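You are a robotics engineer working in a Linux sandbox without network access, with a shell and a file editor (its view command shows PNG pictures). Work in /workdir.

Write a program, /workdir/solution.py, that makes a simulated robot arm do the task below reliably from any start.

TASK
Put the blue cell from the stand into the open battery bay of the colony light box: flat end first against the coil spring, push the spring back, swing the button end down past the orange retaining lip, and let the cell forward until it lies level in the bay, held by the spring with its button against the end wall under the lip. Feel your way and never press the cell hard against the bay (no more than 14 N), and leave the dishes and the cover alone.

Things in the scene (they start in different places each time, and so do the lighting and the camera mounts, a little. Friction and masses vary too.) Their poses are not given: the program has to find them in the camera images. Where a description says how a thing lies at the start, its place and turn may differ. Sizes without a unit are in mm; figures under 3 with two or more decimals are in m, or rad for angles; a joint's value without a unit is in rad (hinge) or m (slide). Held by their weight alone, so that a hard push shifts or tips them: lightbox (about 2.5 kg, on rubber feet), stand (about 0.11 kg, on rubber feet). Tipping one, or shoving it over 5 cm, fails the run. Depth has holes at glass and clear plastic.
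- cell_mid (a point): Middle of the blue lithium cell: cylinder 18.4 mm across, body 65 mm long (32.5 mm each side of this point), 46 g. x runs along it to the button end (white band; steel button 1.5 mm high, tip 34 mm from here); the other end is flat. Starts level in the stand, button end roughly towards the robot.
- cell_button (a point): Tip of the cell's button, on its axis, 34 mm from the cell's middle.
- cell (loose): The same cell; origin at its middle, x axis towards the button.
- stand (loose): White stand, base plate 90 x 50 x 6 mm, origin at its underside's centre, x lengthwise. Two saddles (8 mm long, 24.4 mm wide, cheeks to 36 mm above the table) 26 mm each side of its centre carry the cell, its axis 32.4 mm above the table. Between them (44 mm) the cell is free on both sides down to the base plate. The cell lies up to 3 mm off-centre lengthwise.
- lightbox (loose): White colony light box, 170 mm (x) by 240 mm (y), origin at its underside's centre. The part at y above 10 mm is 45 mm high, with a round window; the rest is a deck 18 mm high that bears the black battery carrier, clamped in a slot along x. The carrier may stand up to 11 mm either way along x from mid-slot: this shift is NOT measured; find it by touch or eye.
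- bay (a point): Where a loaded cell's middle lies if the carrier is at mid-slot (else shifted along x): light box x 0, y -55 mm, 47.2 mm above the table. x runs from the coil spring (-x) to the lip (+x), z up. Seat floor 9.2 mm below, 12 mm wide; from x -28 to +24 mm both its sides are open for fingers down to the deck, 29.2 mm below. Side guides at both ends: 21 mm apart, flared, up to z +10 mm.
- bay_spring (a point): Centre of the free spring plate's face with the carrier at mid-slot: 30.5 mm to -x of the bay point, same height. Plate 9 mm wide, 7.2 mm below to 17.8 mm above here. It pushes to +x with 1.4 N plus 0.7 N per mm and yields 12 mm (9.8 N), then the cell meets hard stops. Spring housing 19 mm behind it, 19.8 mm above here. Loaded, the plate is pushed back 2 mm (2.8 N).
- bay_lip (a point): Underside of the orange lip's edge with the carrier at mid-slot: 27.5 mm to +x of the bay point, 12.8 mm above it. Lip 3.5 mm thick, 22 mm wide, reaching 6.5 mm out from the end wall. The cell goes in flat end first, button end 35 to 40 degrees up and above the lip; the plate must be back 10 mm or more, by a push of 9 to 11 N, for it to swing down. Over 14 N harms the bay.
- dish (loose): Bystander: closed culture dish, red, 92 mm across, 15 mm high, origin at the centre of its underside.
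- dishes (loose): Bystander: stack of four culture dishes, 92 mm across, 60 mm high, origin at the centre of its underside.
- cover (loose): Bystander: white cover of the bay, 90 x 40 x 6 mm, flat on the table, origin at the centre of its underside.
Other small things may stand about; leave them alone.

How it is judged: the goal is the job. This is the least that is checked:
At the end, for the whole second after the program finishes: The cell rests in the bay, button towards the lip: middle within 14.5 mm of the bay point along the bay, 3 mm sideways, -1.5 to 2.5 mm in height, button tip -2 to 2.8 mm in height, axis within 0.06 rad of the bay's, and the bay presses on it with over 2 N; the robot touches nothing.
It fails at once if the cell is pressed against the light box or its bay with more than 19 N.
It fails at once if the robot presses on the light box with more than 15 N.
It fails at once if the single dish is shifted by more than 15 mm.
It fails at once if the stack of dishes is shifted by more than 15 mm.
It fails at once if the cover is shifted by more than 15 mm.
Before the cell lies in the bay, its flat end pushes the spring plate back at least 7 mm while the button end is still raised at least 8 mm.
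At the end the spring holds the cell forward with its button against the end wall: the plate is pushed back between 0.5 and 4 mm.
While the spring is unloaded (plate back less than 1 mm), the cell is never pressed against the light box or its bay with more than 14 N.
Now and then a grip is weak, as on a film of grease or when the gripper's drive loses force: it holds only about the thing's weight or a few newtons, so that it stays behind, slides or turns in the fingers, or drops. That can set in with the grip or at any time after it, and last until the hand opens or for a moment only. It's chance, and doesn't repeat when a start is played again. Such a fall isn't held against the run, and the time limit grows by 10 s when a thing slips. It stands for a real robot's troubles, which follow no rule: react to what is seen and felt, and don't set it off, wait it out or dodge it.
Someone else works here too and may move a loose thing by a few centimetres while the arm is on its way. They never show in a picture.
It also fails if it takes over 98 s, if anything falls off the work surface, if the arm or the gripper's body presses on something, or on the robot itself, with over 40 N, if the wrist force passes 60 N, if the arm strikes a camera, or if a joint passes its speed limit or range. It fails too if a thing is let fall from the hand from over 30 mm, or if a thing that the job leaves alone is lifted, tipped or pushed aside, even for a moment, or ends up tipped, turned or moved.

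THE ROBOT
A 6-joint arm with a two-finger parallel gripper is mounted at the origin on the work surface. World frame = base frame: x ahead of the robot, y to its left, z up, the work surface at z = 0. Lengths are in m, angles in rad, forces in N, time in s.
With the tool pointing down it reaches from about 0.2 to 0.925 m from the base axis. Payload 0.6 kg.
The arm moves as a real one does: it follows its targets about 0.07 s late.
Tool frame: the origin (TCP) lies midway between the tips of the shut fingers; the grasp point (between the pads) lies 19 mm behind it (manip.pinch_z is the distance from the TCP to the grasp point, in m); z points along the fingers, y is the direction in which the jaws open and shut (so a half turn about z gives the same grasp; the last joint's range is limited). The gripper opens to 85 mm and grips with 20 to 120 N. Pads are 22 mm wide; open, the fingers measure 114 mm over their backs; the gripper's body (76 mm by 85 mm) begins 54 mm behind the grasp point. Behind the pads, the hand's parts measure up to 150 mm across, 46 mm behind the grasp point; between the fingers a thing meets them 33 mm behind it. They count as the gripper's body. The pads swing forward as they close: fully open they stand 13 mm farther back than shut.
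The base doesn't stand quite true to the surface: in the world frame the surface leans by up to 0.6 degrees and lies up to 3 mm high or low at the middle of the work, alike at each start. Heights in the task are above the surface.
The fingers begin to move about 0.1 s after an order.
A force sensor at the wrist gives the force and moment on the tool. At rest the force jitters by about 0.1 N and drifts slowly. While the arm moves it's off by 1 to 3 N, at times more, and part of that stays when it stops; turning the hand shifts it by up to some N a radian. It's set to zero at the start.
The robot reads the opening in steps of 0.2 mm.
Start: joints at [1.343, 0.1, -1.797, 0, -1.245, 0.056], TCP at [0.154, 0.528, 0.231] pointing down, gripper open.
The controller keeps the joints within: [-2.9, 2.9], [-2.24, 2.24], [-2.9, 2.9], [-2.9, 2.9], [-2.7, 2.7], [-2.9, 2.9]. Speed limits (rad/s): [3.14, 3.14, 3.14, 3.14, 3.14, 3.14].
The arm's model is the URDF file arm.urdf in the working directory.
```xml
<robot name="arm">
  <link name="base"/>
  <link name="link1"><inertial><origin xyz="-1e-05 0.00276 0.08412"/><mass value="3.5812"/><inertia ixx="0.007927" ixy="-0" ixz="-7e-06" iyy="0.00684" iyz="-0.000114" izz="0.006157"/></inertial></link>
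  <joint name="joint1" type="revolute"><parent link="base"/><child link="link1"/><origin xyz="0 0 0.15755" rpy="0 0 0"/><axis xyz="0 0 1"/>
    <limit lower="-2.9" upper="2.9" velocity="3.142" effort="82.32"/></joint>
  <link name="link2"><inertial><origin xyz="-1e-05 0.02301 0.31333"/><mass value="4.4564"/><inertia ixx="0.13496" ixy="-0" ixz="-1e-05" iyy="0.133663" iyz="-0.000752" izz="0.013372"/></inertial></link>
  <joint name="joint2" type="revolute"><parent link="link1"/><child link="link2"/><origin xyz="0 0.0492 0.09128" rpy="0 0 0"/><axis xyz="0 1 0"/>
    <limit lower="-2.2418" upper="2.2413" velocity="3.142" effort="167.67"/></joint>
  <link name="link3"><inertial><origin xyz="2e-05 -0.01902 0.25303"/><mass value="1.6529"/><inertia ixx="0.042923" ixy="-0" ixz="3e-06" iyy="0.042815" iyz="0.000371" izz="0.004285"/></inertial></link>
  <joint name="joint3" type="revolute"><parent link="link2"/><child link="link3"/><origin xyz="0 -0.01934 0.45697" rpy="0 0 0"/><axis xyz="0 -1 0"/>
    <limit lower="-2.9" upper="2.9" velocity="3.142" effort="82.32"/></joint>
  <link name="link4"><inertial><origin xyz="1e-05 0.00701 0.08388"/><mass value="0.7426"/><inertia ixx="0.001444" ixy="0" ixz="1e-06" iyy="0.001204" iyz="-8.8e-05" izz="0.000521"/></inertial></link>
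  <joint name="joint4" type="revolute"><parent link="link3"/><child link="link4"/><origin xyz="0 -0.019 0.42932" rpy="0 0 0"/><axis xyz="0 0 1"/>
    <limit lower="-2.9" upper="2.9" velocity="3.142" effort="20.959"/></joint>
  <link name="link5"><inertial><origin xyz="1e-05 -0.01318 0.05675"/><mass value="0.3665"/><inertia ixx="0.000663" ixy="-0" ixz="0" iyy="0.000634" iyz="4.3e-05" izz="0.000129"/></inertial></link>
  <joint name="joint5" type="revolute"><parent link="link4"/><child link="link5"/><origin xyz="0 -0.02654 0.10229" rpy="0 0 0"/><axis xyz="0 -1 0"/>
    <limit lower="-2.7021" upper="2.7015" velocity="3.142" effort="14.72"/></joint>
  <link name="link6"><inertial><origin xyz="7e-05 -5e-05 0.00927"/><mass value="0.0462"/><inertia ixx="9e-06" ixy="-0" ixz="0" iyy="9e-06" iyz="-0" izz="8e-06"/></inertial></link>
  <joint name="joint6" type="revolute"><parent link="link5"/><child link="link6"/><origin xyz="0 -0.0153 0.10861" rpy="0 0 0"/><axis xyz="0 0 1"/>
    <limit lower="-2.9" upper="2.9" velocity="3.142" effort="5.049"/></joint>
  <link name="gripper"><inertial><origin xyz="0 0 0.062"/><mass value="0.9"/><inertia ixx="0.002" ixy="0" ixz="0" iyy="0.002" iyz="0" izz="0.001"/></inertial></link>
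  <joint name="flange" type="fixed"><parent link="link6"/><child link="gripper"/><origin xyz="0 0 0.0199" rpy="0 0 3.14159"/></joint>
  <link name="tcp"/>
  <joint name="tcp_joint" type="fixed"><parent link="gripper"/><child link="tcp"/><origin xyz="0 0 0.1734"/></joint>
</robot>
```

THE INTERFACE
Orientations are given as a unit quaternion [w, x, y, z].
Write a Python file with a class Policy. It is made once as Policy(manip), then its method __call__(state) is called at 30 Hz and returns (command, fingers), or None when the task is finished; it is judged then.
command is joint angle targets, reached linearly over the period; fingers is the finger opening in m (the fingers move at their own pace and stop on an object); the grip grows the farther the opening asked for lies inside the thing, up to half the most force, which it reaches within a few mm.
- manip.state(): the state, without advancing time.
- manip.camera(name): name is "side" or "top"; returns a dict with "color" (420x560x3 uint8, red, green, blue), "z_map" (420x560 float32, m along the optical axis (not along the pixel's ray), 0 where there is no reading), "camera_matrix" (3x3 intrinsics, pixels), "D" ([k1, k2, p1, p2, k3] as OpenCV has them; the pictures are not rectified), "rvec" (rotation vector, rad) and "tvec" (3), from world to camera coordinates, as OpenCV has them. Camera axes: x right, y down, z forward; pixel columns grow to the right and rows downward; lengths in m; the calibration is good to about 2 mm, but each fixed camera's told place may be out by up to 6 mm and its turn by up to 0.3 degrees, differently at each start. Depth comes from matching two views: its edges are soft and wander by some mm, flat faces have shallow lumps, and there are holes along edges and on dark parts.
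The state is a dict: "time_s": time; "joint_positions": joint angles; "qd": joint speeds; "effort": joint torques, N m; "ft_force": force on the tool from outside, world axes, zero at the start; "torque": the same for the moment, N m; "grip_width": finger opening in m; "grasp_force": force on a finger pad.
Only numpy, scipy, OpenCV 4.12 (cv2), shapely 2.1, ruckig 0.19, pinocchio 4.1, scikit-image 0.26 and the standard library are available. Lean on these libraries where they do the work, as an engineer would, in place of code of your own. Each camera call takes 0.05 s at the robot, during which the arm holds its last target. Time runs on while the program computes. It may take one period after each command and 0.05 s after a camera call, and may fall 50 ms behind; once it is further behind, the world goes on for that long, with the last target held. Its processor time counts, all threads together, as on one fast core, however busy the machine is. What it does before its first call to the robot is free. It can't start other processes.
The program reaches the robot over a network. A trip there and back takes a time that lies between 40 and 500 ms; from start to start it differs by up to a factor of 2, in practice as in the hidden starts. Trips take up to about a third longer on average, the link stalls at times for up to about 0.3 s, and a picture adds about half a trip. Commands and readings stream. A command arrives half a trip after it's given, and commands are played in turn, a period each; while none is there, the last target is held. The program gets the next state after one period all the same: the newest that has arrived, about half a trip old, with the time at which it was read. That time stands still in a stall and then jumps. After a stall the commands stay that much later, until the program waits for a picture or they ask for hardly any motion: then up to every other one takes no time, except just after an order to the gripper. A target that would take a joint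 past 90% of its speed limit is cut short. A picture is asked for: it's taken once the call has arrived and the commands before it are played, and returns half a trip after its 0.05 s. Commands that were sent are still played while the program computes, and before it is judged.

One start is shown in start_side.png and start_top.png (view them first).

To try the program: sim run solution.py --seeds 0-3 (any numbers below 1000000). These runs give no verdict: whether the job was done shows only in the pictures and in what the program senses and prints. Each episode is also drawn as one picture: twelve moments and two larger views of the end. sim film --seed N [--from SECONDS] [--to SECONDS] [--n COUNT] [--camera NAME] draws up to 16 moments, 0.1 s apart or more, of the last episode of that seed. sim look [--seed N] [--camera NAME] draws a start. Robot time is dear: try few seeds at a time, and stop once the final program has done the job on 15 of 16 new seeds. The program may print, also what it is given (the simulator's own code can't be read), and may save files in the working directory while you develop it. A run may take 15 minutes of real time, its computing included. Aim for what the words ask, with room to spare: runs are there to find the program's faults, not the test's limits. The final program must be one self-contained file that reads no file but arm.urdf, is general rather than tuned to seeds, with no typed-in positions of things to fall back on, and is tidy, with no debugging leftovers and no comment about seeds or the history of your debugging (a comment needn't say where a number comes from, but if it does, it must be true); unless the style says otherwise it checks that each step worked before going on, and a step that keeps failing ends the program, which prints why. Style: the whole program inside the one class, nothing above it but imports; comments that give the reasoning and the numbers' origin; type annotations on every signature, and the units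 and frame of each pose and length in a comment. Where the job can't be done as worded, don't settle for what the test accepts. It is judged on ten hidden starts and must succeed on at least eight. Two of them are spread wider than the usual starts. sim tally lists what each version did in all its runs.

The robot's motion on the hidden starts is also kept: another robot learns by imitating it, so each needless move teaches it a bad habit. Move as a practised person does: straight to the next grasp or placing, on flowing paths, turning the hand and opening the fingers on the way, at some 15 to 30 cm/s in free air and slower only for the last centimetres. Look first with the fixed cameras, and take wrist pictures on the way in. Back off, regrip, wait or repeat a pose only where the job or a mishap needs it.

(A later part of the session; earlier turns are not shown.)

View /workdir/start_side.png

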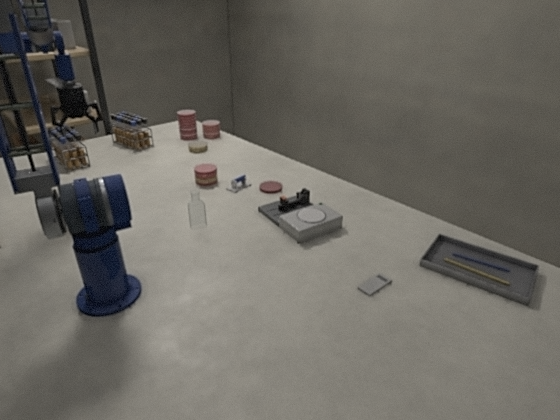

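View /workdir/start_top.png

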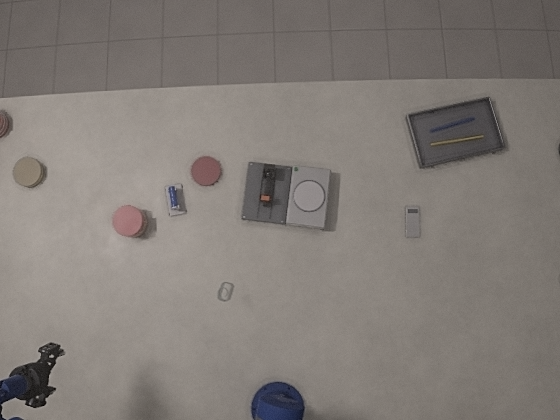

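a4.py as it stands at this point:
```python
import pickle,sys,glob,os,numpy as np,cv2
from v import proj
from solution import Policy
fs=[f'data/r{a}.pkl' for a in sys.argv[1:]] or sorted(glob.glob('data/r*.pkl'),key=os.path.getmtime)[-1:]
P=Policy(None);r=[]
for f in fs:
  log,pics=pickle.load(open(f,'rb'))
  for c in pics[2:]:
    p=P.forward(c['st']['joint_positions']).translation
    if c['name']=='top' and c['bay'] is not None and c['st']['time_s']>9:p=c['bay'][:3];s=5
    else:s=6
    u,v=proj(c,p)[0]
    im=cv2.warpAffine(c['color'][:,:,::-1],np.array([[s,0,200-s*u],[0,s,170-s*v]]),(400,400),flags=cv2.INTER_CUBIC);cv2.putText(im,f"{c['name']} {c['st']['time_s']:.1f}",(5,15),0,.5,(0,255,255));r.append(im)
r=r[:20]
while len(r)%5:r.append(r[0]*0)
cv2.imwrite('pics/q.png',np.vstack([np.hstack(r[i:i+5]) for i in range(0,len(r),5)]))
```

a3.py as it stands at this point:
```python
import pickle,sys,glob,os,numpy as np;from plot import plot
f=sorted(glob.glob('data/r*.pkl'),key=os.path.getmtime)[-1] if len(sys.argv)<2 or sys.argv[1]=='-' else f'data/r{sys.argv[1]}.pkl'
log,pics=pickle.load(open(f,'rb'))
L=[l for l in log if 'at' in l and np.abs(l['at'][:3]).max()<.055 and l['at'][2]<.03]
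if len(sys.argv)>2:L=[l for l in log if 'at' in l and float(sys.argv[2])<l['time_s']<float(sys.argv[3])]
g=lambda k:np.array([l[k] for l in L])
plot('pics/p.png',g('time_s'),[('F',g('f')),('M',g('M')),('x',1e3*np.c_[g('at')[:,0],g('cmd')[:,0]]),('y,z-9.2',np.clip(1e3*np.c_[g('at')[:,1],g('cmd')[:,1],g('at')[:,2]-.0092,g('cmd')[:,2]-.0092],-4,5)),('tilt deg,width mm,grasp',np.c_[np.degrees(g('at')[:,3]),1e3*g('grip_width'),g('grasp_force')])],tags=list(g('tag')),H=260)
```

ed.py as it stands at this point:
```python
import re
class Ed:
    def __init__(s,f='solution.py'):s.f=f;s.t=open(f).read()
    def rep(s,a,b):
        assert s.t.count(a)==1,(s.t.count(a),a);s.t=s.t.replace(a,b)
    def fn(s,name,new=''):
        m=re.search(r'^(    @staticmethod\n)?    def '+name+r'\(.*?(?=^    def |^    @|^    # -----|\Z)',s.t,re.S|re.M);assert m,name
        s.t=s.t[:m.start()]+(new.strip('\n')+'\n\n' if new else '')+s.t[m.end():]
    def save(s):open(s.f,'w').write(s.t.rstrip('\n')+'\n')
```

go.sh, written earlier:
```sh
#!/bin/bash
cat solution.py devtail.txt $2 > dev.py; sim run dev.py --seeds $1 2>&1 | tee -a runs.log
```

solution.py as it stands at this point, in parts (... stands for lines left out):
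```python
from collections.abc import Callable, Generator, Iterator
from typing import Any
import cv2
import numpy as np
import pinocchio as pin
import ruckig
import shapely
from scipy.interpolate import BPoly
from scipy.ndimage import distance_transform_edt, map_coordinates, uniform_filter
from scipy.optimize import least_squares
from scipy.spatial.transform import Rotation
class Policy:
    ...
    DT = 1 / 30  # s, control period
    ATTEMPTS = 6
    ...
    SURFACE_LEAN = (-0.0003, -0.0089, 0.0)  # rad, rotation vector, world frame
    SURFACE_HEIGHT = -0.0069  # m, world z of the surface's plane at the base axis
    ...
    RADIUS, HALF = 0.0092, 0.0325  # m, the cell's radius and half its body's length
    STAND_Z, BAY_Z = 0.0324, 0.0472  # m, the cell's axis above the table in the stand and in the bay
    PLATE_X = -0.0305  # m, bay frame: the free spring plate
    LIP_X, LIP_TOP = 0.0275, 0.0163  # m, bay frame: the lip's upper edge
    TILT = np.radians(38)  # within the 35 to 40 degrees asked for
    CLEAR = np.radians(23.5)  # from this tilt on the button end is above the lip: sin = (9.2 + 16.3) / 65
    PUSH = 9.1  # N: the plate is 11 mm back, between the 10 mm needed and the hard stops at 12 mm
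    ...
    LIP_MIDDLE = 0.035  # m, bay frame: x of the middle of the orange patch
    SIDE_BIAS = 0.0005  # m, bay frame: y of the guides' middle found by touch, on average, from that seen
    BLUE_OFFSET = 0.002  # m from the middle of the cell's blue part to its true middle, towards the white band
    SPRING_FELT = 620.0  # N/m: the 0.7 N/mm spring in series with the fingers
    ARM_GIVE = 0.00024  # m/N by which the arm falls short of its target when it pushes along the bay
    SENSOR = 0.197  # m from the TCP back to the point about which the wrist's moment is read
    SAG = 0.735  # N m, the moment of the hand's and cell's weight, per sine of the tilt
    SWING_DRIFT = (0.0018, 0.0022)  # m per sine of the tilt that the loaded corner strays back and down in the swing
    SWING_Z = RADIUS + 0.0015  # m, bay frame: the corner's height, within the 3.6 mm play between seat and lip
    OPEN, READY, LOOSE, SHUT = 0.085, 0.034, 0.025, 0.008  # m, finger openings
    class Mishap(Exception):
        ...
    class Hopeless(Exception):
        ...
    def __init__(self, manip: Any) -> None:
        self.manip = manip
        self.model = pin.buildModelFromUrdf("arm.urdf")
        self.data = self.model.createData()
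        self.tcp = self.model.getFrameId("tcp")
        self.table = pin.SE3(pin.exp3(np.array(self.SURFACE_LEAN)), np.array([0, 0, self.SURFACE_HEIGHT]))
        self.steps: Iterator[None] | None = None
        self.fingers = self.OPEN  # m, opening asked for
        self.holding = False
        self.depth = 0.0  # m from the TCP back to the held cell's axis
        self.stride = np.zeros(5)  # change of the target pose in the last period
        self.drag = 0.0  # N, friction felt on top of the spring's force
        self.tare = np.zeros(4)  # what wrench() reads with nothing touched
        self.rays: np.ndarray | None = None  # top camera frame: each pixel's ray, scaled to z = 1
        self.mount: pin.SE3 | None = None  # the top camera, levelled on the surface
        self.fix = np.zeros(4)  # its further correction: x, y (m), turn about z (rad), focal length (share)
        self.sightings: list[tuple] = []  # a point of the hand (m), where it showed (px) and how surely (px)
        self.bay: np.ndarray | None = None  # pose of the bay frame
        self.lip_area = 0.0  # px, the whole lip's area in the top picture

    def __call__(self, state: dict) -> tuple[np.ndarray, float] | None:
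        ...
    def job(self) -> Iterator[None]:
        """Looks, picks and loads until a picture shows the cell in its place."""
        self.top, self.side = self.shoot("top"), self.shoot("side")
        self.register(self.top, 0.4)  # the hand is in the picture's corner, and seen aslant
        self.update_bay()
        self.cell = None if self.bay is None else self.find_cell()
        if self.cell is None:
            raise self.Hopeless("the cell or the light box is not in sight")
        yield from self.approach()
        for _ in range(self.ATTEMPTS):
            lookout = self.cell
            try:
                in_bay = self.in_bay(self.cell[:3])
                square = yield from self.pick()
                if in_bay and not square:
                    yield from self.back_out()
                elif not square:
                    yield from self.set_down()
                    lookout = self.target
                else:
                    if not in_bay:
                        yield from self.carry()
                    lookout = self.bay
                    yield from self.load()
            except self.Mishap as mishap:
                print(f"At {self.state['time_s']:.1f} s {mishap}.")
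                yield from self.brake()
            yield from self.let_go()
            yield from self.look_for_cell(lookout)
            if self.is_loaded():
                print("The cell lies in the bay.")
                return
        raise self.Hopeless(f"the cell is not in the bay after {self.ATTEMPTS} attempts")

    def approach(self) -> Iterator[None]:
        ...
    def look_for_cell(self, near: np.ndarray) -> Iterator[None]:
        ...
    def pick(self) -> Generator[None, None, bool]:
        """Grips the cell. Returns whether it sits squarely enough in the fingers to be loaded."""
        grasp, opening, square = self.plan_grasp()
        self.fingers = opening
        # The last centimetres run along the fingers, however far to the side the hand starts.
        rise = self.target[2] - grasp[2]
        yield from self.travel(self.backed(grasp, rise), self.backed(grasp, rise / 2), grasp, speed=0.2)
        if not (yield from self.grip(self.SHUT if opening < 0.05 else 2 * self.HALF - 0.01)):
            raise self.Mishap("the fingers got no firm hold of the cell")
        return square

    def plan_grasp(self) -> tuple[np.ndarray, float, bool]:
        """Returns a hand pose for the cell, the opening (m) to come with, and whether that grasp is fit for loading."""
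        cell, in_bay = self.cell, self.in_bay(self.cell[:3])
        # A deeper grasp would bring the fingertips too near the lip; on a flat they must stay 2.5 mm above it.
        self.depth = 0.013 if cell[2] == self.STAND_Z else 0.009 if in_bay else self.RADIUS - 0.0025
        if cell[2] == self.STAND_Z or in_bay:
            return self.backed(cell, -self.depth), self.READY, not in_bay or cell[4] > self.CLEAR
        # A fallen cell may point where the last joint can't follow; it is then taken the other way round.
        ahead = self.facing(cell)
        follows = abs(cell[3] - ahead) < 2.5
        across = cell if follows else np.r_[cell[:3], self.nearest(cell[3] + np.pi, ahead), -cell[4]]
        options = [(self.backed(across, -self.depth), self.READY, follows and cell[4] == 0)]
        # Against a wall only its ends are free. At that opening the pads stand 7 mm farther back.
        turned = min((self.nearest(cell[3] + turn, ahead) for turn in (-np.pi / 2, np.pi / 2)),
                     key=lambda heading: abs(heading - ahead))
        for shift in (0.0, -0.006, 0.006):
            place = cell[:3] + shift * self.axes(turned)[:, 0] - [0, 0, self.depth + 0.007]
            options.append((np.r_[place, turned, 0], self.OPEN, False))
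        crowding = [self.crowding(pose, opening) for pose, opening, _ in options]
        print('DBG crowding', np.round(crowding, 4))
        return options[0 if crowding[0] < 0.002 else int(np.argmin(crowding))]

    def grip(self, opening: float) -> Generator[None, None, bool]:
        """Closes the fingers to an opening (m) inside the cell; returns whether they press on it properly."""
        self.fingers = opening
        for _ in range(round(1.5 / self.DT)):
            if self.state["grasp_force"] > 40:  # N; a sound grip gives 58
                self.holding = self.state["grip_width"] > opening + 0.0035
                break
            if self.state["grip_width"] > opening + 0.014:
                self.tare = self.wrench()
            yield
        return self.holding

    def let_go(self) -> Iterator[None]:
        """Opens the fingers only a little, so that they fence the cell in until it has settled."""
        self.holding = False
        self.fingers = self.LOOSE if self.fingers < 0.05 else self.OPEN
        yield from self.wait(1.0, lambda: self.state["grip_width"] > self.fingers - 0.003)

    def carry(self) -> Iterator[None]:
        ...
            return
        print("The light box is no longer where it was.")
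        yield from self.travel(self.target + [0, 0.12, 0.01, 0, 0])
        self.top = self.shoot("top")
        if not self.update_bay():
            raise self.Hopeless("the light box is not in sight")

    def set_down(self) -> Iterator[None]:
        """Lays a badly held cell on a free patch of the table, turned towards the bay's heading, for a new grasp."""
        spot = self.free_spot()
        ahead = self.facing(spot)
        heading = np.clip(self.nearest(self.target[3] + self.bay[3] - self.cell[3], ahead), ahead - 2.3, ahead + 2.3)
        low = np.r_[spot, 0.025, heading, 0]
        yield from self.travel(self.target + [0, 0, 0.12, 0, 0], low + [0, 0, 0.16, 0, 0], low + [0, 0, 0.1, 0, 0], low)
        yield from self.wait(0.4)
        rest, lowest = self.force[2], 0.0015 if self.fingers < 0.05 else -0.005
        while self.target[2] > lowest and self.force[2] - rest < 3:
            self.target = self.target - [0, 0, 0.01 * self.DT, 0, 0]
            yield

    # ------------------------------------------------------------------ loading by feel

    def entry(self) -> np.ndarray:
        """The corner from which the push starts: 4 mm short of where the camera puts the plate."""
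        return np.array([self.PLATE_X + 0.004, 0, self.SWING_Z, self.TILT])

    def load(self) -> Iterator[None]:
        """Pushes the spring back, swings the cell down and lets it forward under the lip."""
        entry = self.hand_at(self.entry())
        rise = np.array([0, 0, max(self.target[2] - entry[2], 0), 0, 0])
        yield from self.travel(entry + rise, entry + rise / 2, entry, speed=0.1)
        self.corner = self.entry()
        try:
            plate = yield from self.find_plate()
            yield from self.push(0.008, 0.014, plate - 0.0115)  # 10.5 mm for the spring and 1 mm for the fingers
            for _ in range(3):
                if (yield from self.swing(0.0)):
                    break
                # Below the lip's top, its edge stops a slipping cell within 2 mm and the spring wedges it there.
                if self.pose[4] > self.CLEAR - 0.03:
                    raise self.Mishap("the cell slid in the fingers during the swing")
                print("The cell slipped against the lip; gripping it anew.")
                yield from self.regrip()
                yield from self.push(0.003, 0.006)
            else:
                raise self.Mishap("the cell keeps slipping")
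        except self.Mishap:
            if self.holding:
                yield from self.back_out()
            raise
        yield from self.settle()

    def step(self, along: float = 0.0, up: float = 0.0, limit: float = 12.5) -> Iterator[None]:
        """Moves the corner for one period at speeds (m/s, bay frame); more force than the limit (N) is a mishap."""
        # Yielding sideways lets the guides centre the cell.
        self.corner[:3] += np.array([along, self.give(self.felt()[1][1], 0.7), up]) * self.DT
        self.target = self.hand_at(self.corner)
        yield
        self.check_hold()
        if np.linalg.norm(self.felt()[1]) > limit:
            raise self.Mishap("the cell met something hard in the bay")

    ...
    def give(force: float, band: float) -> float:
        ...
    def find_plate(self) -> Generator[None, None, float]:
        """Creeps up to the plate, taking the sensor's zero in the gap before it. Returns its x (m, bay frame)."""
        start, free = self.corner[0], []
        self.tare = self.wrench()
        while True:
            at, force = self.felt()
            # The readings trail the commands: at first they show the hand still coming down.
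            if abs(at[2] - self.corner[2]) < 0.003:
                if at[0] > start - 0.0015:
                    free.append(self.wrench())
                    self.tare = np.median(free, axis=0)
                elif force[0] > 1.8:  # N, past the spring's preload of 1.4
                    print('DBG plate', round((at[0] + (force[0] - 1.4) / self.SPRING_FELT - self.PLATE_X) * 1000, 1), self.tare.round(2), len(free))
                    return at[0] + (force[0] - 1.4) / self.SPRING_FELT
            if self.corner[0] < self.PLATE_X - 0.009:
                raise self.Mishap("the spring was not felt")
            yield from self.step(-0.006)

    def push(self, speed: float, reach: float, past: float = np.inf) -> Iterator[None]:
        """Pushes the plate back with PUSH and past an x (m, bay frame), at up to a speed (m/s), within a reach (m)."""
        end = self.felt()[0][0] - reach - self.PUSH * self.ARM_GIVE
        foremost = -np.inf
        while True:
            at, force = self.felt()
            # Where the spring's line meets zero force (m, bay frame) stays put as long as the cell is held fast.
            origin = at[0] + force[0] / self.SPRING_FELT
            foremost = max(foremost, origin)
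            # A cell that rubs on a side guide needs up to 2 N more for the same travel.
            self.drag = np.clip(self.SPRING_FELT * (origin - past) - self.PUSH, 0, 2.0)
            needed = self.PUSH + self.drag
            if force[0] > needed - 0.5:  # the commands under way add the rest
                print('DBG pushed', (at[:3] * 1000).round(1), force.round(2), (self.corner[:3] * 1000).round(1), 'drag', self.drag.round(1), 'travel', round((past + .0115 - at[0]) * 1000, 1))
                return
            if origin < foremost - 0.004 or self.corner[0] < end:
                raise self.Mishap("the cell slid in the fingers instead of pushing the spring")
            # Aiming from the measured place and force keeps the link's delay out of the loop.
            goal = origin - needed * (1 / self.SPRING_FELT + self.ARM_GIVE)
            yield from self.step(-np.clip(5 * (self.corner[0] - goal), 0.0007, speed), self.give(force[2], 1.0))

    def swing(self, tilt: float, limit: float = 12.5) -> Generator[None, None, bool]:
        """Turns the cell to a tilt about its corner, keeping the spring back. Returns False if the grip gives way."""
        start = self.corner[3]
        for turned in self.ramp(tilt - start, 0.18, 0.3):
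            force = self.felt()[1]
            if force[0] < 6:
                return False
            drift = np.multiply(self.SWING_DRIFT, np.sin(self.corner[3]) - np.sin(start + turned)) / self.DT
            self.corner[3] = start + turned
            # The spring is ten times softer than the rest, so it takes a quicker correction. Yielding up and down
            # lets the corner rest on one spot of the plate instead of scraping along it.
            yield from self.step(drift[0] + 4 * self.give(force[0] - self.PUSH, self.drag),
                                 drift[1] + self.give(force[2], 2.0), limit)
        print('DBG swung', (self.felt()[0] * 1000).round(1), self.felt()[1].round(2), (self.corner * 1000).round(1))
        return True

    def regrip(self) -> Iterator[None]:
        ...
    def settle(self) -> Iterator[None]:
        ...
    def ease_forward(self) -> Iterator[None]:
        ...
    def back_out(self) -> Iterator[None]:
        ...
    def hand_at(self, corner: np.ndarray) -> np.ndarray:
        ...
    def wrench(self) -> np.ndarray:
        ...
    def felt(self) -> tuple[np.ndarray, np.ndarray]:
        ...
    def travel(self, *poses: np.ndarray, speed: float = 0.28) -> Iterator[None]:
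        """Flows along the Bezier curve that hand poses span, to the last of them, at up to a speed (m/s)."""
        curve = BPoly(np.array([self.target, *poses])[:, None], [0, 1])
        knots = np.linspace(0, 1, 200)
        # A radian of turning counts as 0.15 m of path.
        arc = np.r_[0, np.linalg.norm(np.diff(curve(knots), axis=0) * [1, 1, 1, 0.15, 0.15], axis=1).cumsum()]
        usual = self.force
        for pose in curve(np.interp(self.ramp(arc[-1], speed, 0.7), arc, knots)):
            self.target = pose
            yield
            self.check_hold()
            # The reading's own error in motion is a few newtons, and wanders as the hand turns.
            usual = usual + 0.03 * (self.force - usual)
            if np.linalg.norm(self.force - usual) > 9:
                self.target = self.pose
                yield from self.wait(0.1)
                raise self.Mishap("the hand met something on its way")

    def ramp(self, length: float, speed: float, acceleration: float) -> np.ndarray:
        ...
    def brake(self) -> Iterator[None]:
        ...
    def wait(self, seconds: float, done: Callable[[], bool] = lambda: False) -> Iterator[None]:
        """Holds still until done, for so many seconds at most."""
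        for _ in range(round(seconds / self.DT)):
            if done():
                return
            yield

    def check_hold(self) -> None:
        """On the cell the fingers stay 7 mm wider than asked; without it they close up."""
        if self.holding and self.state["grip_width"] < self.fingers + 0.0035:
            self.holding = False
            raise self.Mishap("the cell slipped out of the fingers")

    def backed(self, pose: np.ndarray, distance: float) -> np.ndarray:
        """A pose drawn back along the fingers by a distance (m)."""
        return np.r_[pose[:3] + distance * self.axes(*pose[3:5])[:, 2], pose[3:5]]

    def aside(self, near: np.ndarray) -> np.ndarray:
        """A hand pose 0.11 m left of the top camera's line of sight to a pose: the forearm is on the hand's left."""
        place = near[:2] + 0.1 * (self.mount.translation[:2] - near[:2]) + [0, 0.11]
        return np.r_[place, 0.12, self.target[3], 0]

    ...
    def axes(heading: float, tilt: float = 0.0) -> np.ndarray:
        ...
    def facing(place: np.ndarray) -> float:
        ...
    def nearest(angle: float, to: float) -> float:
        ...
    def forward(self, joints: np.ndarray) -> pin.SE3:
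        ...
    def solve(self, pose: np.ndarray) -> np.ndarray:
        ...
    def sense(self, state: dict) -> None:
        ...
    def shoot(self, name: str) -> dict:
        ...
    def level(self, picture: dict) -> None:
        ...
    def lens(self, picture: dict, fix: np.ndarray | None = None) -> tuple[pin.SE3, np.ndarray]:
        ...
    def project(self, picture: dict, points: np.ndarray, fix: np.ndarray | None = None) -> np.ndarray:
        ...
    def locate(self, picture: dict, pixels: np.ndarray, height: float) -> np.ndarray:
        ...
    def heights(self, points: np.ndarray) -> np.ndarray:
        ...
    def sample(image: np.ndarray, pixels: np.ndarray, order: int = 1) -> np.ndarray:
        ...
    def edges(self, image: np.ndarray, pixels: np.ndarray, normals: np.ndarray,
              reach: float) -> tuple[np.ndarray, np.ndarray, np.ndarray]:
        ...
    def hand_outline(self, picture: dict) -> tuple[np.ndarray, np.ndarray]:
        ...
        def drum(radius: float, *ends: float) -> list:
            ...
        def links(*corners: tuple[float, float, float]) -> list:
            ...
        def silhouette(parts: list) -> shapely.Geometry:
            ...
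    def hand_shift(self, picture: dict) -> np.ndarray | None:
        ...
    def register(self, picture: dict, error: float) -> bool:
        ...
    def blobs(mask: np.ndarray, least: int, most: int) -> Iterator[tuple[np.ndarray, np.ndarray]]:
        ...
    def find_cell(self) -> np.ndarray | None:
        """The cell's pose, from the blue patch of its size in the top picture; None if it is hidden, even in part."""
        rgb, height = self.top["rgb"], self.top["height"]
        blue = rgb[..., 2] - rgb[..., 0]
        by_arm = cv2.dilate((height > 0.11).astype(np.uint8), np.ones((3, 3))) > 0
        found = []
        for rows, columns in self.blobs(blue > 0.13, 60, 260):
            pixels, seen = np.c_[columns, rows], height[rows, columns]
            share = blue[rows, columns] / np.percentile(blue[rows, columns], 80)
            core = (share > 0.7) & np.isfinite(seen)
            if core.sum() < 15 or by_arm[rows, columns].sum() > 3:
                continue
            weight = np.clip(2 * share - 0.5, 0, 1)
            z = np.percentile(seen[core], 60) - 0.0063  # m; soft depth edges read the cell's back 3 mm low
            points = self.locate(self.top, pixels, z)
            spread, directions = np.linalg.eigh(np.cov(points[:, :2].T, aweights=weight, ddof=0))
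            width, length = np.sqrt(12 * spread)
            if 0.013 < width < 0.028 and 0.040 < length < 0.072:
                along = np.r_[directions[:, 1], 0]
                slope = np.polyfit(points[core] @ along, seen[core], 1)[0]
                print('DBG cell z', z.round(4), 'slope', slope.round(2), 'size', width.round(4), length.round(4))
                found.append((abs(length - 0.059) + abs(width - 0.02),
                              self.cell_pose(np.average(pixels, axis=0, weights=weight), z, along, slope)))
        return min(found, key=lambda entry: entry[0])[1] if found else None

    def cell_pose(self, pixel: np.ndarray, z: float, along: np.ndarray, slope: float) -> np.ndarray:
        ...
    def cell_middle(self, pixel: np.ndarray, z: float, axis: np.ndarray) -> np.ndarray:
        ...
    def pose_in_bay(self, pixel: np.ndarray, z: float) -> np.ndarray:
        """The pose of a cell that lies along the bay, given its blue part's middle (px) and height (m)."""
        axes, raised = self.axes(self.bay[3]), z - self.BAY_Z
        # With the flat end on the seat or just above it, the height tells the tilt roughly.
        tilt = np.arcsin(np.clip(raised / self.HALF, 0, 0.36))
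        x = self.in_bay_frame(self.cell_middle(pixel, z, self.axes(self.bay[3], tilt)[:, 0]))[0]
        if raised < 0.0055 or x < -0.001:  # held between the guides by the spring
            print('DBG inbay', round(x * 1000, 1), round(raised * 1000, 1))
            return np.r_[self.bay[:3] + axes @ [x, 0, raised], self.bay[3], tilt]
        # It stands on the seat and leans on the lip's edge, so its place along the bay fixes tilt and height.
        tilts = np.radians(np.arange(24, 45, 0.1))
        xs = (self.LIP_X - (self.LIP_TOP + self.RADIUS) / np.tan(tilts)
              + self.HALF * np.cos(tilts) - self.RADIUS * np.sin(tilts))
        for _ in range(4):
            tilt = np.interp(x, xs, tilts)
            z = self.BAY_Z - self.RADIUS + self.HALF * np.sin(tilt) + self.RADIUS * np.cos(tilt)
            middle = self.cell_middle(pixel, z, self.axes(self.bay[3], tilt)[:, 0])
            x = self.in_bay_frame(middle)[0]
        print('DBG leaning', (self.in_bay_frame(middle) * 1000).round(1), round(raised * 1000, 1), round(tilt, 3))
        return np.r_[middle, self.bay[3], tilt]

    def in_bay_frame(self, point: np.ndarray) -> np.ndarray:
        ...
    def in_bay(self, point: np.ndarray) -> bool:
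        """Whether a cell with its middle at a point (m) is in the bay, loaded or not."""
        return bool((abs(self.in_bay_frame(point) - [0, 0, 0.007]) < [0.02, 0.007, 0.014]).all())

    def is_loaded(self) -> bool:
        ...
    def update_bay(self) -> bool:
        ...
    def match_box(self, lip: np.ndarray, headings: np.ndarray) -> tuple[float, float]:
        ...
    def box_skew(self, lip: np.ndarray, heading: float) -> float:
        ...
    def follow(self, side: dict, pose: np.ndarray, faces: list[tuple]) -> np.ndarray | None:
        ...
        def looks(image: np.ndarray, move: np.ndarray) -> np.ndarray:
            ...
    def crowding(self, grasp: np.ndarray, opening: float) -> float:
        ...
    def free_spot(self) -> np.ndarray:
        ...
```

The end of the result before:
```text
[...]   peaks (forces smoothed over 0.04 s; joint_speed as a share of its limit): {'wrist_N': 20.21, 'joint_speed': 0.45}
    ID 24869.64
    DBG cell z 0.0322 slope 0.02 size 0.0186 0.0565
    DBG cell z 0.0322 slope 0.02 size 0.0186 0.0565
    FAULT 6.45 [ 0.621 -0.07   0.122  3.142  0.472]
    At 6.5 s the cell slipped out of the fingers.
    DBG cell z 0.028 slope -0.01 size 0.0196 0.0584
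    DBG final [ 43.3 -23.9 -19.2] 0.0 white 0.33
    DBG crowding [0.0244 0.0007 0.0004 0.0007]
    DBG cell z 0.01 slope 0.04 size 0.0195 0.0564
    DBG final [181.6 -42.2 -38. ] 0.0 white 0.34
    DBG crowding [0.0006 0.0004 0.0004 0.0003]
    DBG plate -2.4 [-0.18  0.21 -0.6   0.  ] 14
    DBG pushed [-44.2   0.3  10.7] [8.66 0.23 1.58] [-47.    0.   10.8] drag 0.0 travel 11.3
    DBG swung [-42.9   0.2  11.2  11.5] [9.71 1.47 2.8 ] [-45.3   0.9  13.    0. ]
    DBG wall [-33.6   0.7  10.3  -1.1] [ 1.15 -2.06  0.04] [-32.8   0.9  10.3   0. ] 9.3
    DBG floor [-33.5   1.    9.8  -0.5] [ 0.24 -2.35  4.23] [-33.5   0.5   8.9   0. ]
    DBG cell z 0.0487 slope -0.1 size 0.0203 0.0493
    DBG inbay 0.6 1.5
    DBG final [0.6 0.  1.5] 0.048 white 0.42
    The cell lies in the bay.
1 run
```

```bash
cd /workdir; python3 a4.py 24800.20 24869.64; python3 a3.py 24800.20 10 14.5; python3 - <<'E'
import pickle,numpy as np
log,p=pickle.load(open('data/r24869.64.pkl','rb'))
for l in log:
    if np.linalg.norm(l['force'])>6 and l['time_s']<26:print(round(l['time_s'],2),l['tag'],round(l['grip_width'],4),round(l['grasp_force'],1),(l['pose']*1e3).round(1),l['force'].round(1))
E
sim film --seed 15 --from 11.2 --to 14 --n 12
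```

View /workdir/pics/q.png

View /workdir/pics/p.png

```text
13.06 set_down/travel 0.064 66.4 [ 6.1460e+02 -1.4150e+02  1.4700e+01  1.6473e+03 -1.0000e-01] [-2.   0.   8.1]
18.23 let_go 0.0635 71.6 [ 4.7500e+02 -1.1000e+02 -3.4000e+00  1.4787e+03 -1.0000e-01] [-1.9 -0.1  9.8]
18.27 let_go 0.0635 71.8 [ 4.7500e+02 -1.1000e+02 -3.5000e+00  1.4788e+03 -1.0000e-01] [-2.6  0.6 12.1]
18.29 let_go 0.0635 71.9 [ 4.7500e+02 -1.1000e+02 -3.5000e+00  1.4788e+03 -1.0000e-01] [-3.1  0.6 13.6]
18.33 let_go 0.0635 72.3 [ 4.7510e+02 -1.1000e+02 -3.5000e+00  1.4788e+03 -1.0000e-01] [-4.3  1.  17. ]
18.36 let_go 0.0635 72.5 [ 4.7510e+02 -1.1000e+02 -3.5000e+00  1.4788e+03 -1.0000e-01] [-5.3  1.2 19. ]
18.4 let_go 0.0635 72.6 [ 4.7510e+02 -1.1010e+02 -3.5000e+00  1.4789e+03 -1.0000e-01] [-6.   1.5 20. ]
18.43 let_go 0.0635 72.6 [ 4.7510e+02 -1.1010e+02 -3.5000e+00  1.4789e+03 -1.0000e-01] [-6.   1.5 19.9]
22.96 carry/travel 0.0149 53.0 [ 4.7730e+02 -1.0590e+02  2.6000e+00  3.0244e+03  3.0000e-01] [-2.8  0.2  7.9]
picture: /workdir/pics/part_0_15.png
```

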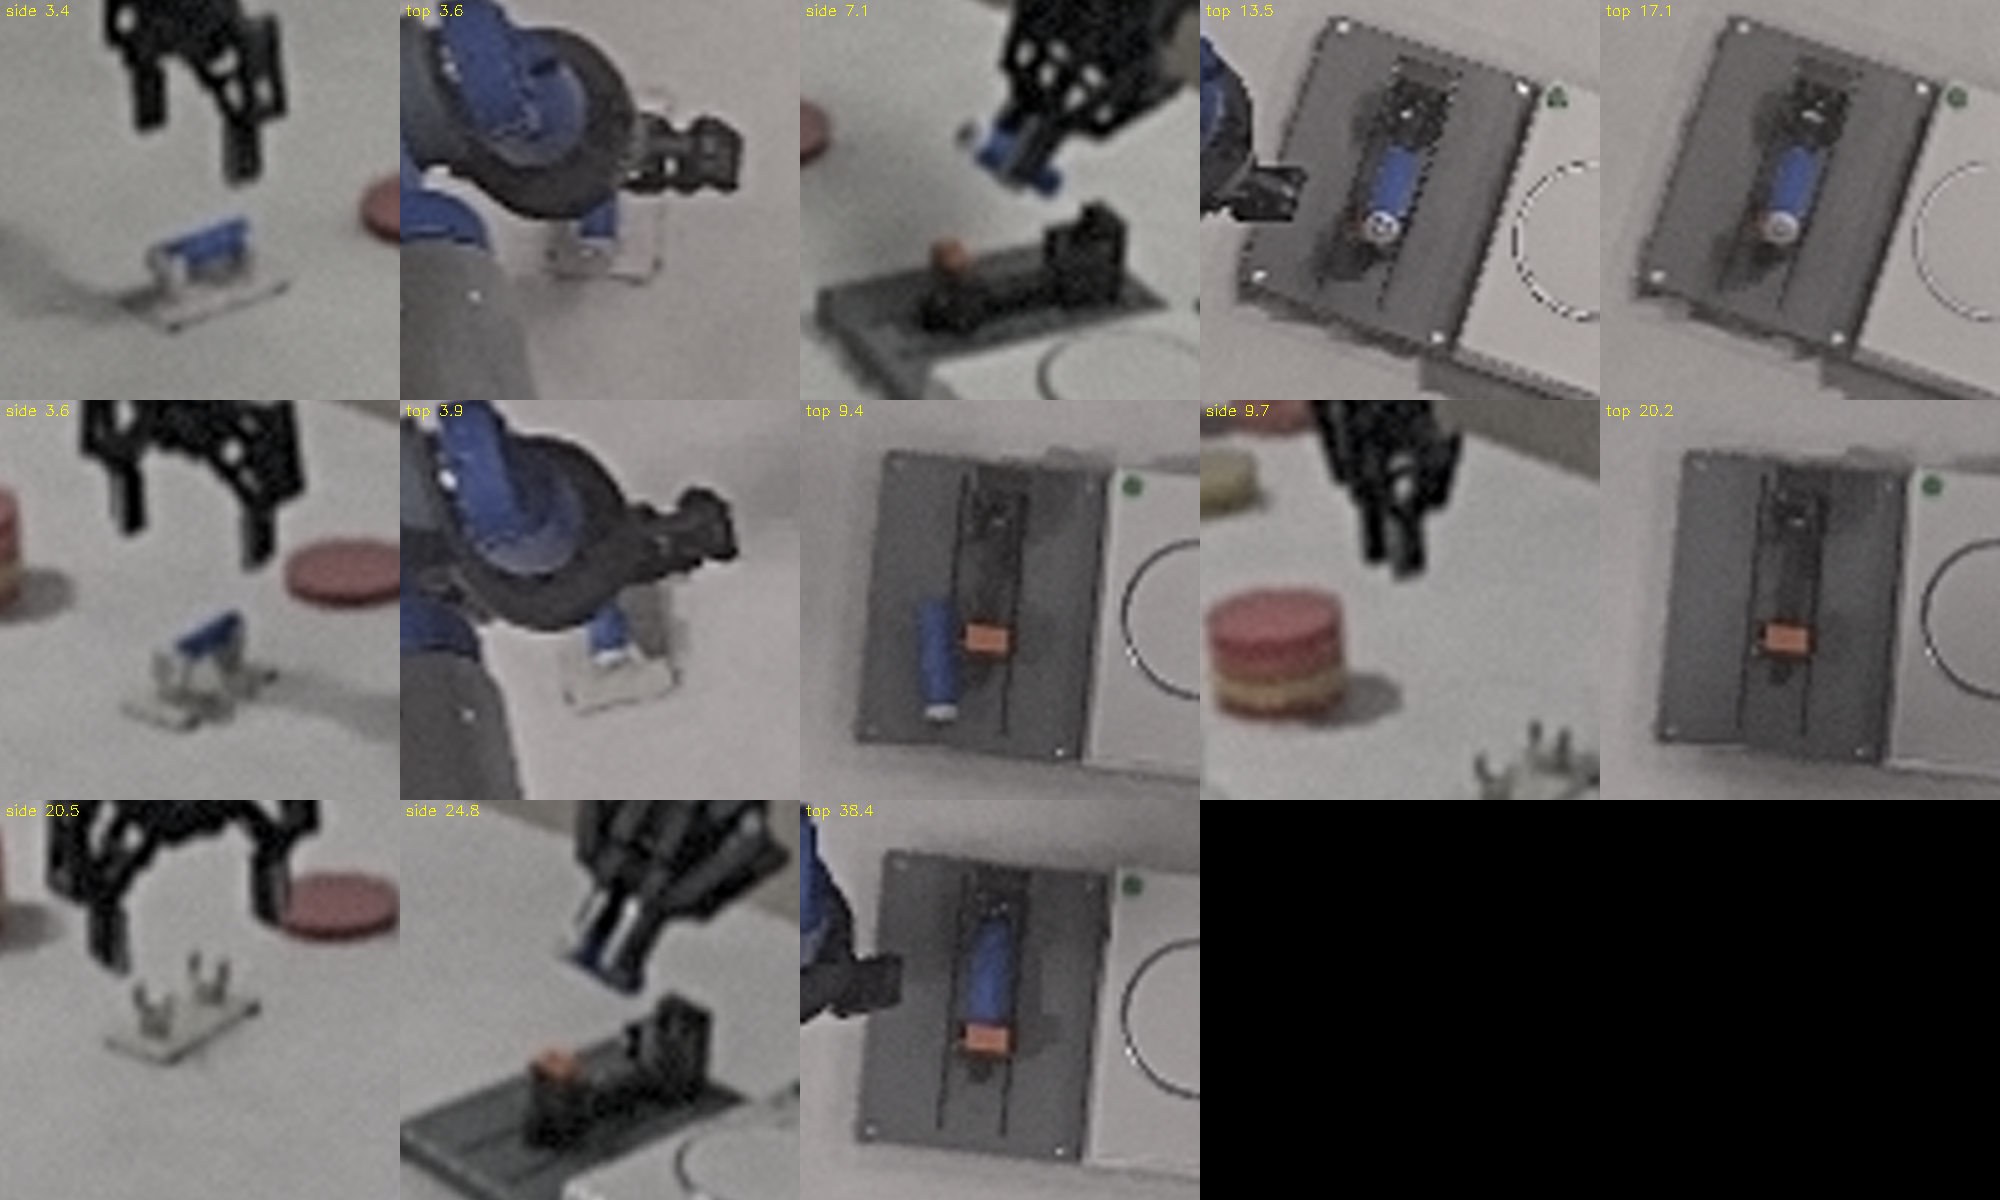

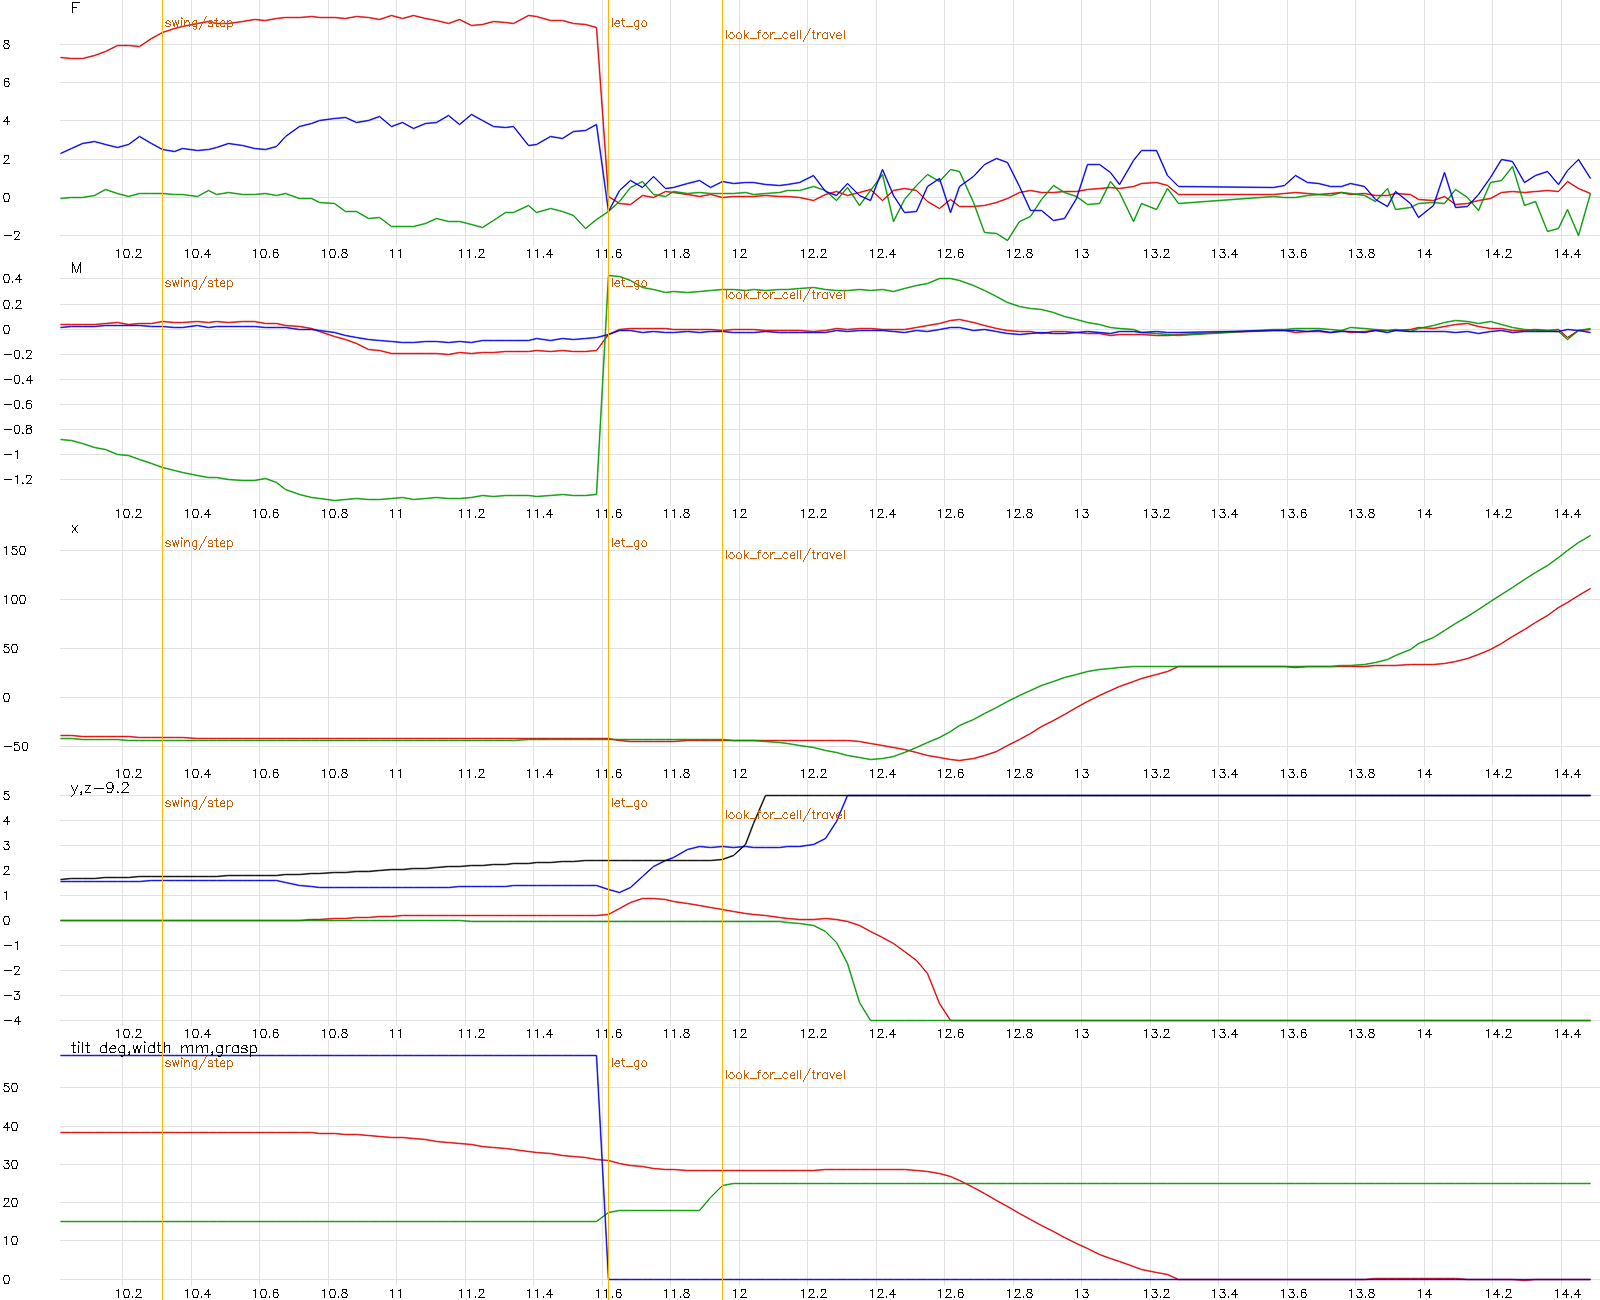

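```bash
cd /workdir; cat > a8.py <<'E'
import re,pickle,numpy as np
from solution import Policy
p=Policy(None)
for m in re.finditer(r"seed (\d+): ran[^\n]*\n[^\n]*upsets: \['(\w+) was moved (\d+) mm at ([\d.]+) s[^\n]*\n[^\n]*\n\s*ID ([\d.]+)",open('runs.log').read()):
    log,pics=pickle.load(open(f'data/r{m[5]}.pkl','rb'));t=float(m[4]);l=min(log,key=lambda l:abs(l['time_s']-t));b=pics[3]['bay']
    ctr=b[:3]+p.axes(b[3])@[0,.055,-.047];tg=[x['time_s'] for x in log if x['grasp_force']>40 and x['time_s']<t+.1];ts=[c['st']['time_s'] for c in pics if c['st']['time_s']>t]
    print(m[1],m[2],m[3],'since grip %.2f'%(t-tg[0]) if tg else '','to look %.2f'%(ts[0]-t),'dist box %.3f bay %.3f bayxy %.3f z %.3f'%(np.linalg.norm(l['pose'][:3]-ctr),np.linalg.norm(l['pose'][:3]-b[:3]),np.linalg.norm(l['pose'][:2]-b[:2]),l['pose'][2]),l['tag'])
E
python3 a8.py
cat > p5.py <<'E'
from ed import Ed
e=Ed()
e.rep('''                if in_bay and not square:
                    yield from self.back_out()
                elif not square:
                    yield from self.set_down()
                    lookout = self.target
                else:
                    if not in_bay:
                        yield from self.carry()
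                    lookout = self.bay
                    yield from self.load()
''','''                if square:
                    if not in_bay:
                        yield from self.carry()
                    lookout = self.bay
                    yield from self.enter()
                    yield from self.load()
                elif in_bay:  # wedged, or leaning too steeply to be placed well: it is left at an easy lean
                    yield from self.back_out() if self.cell[4] < self.CLEAR else self.enter()
                else:
                    yield from self.set_down()
                    lookout = self.target
''')
e.rep('''    def load(self) -> Iterator[None]:
        """Pushes the spring back, swings the cell down and lets it forward under the lip."""
        entry''','''    def enter(self) -> Iterator[None]:
        """Brings the tilted cell's flat end down in front of the plate."""
        entry''')
e.rep('''        self.corner = self.entry()
        try:''','''        self.corner = self.entry()

    def load(self) -> Iterator[None]:
        """Pushes the spring back, swings the cell down and lets it forward under the lip."""
        try:
            if self.slackened:
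                raise self.Mishap("the grip has slackened, so the cell may have shifted")''')
e.rep('4 mm short of','5 mm short of');e.rep('self.PLATE_X + 0.004, 0,','self.PLATE_X + 0.005, 0,')
e.rep('''            if self.corner[0] < self.PLATE_X - 0.009:''','''            if self.corner[0] < self.PLATE_X - 0.011:''')
e.rep("if origin < foremost - 0.004 or self.corner[0] < end:","if self.slackened or origin < foremost - 0.003 or self.corner[0] < end:")
e.rep("            if force[0] < 6:","            if self.slackened or force[0] < 6:")
e.rep('''        self.holding = False
        self.depth''','''        self.holding = False
        self.slackened = False  # whether the pads' force has dipped since they closed
        self.depth''')
e.rep('''        self.fingers = opening
        for _ in range(round(1.5''','''        self.fingers, self.slackened = opening, False
        for _ in range(round(1.5''')
e.rep('''self.state["grasp_force"] > 40:  # N; a sound grip gives 58''','''self.state["grasp_force"] > 45:  # N; a sound grip gives 58''')
e.fn('check_hold','''
    def check_hold(self) -> None:
        """Watches the grip. On the cell the fingers stay 7 mm wider than asked; without it they close up."""
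        if self.holding:
            self.slackened |= self.state["grasp_force"] < 35
            if self.state["grip_width"] < self.fingers + 0.0035:
                self.holding = False
                raise self.Mishap("the cell slipped out of the fingers")
''')
e.fn('plan_grasp','''
    def plan_grasp(self) -> tuple[np.ndarray, float, bool]:
        """Returns a hand pose for the cell, the opening (m) to come with, and whether that grasp is fit for loading."""
        cell = self.cell
        if cell[2] == self.STAND_Z:
            self.depth = 0.013  # any deeper, and the fingertips would come within 5 mm of the lip
            return self.backed(cell, -self.depth), self.READY, True
        self.depth = self.RADIUS - 0.0025  # the fingertips stay 2.5 mm above what the cell rests on
        if self.in_bay(cell[:3]):
            return self.backed(cell, -self.depth), self.READY, self.CLEAR < cell[4] < np.radians(35)
        # A fallen cell may point where the last joint can't follow; it is then taken the other way round.
        ahead = self.facing(cell)
        follows = abs(cell[3] - ahead) < 2.5
        across = cell if follows else np.r_[cell[:3], self.nearest(cell[3] + np.pi, ahead), -cell[4]]
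        options = [(self.backed(across, -self.depth), self.READY, follows and cell[4] == 0)]
        # Against a wall only its ends are free. At that opening the pads stand 7 mm farther back.
        turned = min((self.nearest(cell[3] + turn, ahead) for turn in (-np.pi / 2, np.pi / 2)),
                     key=lambda heading: abs(heading - ahead))
        for shift in (0.0, -0.006, 0.006):
            place = cell[:3] + shift * self.axes(turned)[:, 0] - [0, 0, self.depth + 0.007]
            options.append((np.r_[place, turned, 0], self.OPEN, False))
        crowding = [self.crowding(pose, opening) for pose, opening, _ in options]
        print('DBG crowding', np.round(crowding, 4))
        return options[0 if crowding[0] < 0.002 else int(np.argmin(crowding))]
''')
e.fn('set_down','''
    def set_down(self) -> Iterator[None]:
        """Lays an awkwardly held cell on a free patch of the table, pointing as the bay does, for a new grasp."""
        spot = self.free_spot()
        ahead = self.facing(spot)
        heading = np.clip(self.nearest(self.target[3] + self.bay[3] - self.cell[3], ahead), ahead - 2.3, ahead + 2.3)
        lowest = self.RADIUS + self.target[2] - self.cell[2] + 0.0005  # m, the TCP's z with the cell just clear
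        low = np.r_[spot, lowest + 0.005, heading, 0]
        yield from self.travel(self.backed(self.target, 0.12), self.backed(low, 0.18), self.backed(low, 0.12), low)
        yield from self.wait(0.3)
        rest = self.force[2]
        while self.target[2] > lowest and self.force[2] - rest < 3:
            self.target = self.backed(self.target, -0.004 * self.DT)
            yield
''')
e.rep('''        usual = self.force
''','''        forces = []
''')
e.rep('''            # The reading's own error in motion is a few newtons, and wanders as the hand turns.
            usual = usual + 0.03 * (self.force - usual)
            if np.linalg.norm(self.force - usual) > 9:''','''            # The reading errs by a few newtons in motion, wanders as the hand turns and jumps as the fingers close.
            forces.append(self.force)
            if len(forces) > 6 and np.linalg.norm(np.median(forces[-3:], 0) - np.median(forces[-30:], 0)) > 8:''')
e.rep("0.1 * (self.mount","0.115 * (self.mount");e.rep("np.r_[place, 0.12, self.target[3], 0]","np.r_[place, 0.14, self.target[3], 0]")
e.rep('''            if 0.013 < width < 0.028 and 0.040 < length < 0.072:''','''            # Leaning steeply it looks half as long. Other blue things are flatter, longer or out of reach.
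            if 0.013 < width < 0.028 < length < 0.072 and z > 0.004 and 0.2 < np.hypot(*points[0, :2]) < 0.85:''')
e.rep("self.blobs(blue > 0.13, 60, 260)","self.blobs(blue > 0.13, 45, 260)")
e.rep("np.arange(24, 45, 0.1)","np.arange(24, 48, 0.1)")
e.rep("- [0, 0, 0.007]) < [0.02, 0.007, 0.014])","- [0.005, 0, 0.008]) < [0.021, 0.007, 0.016])")
e.save()
E
python3 p5.py; F="grep -v -e DBG.fix -e DBG.follow -e DBG.bay";./go.sh 15 f_sw30.txt | $F
```

```text
2 lightbox 19 since grip 1.34 to look 0.77 dist box 0.208 bay 0.138 bayxy 0.115 z 0.124 carry/travel
3 lightbox 25 since grip 1.04 to look 1.27 dist box 0.313 bay 0.246 bayxy 0.239 z 0.107 carry/travel
2 lightbox 19 since grip 1.37 to look 0.74 dist box 0.200 bay 0.130 bayxy 0.105 z 0.124 carry/travel
3 lightbox 25 since grip 6.19 to look 1.28 dist box 0.303 bay 0.236 bayxy 0.228 z 0.109 carry/travel
8 lightbox 16 since grip 1.36 to look 0.79 dist box 0.189 bay 0.117 bayxy 0.088 z 0.123 carry/travel
9 lightbox 22 since grip 1.69 to look 0.84 dist box 0.208 bay 0.136 bayxy 0.113 z 0.123 carry/travel
13 lightbox 32 since grip 1.01 to look 1.84 dist box 0.274 bay 0.209 bayxy 0.200 z 0.108 let_go
16 lightbox 20 since grip 1.28 to look 1.08 dist box 0.276 bay 0.211 bayxy 0.198 z 0.118 carry/travel
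seed 15: ran (34.84 s, 0.33 s of it while the program computed)
  peaks (forces smoothed over 0.04 s; joint_speed as a share of its limit): {'wrist_N': 9.92, 'joint_speed': 0.4}
    ID 25089.92
    DBG cell z 0.0327 slope 0.09 size 0.0198 0.0569
    DBG cell z 0.0327 slope 0.09 size 0.0198 0.0569
    DBG plate 1.0 [ 0.03  0.58 -0.25  0.02] 13
    DBG pushed [-40.7  -0.   10.7] [8.7  0.14 1.67] [-43.3   0.   10.8] drag 0.0 travel 11.2
    FAULT 11.6833 [ 0.635 -0.117  0.056  2.821  0.546]
    At 11.9 s the cell slid in the fingers during the swing.
    DBG cell z 0.0599 slope 0.84 size 0.02 0.0415
    DBG leaning [15.1  0.6 18.2] 12.7 0.669
    DBG final [15.1  0.6 18.2] 0.669 white 0.48
    DBG cell z 0.0574 slope 0.57 size 0.0204 0.047
    DBG leaning [ 7.3 -0.8 15.1] 10.2 0.529
    DBG final [ 7.3 -0.8 15.1] 0.529 white 0.99
    DBG plate 1.1 [-0.14  0.73 -0.49  0.01] 14
    DBG pushed [-41.1  -0.1  10.8] [ 8.83 -0.18  2.02] [-43.6   0.   10.9] drag 0.0 travel 11.6
    DBG swung [-39.5  -0.2  10.1  13.1] [ 9.71 -1.48  1.35] [-42.6  -0.6  12.7   0. ]
    DBG wall [-30.   -0.6  10.5  -1.4] [1.03 1.04 2.23] [-29.2  -0.6  10.2   0. ] 9.4
    DBG floor [-29.9  -0.7  10.5  -1.9] [-0.6   1.3   4.95] [-29.6  -0.5   9.3   0. ]
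    DBG cell z 0.0491 slope 0.0 size 0.0206 0.0524
    DBG inbay -1.4 1.9
    DBG final [-1.4 -0.   1.9] 0.059 white 0.55
    The cell lies in the bay.
1 run
```

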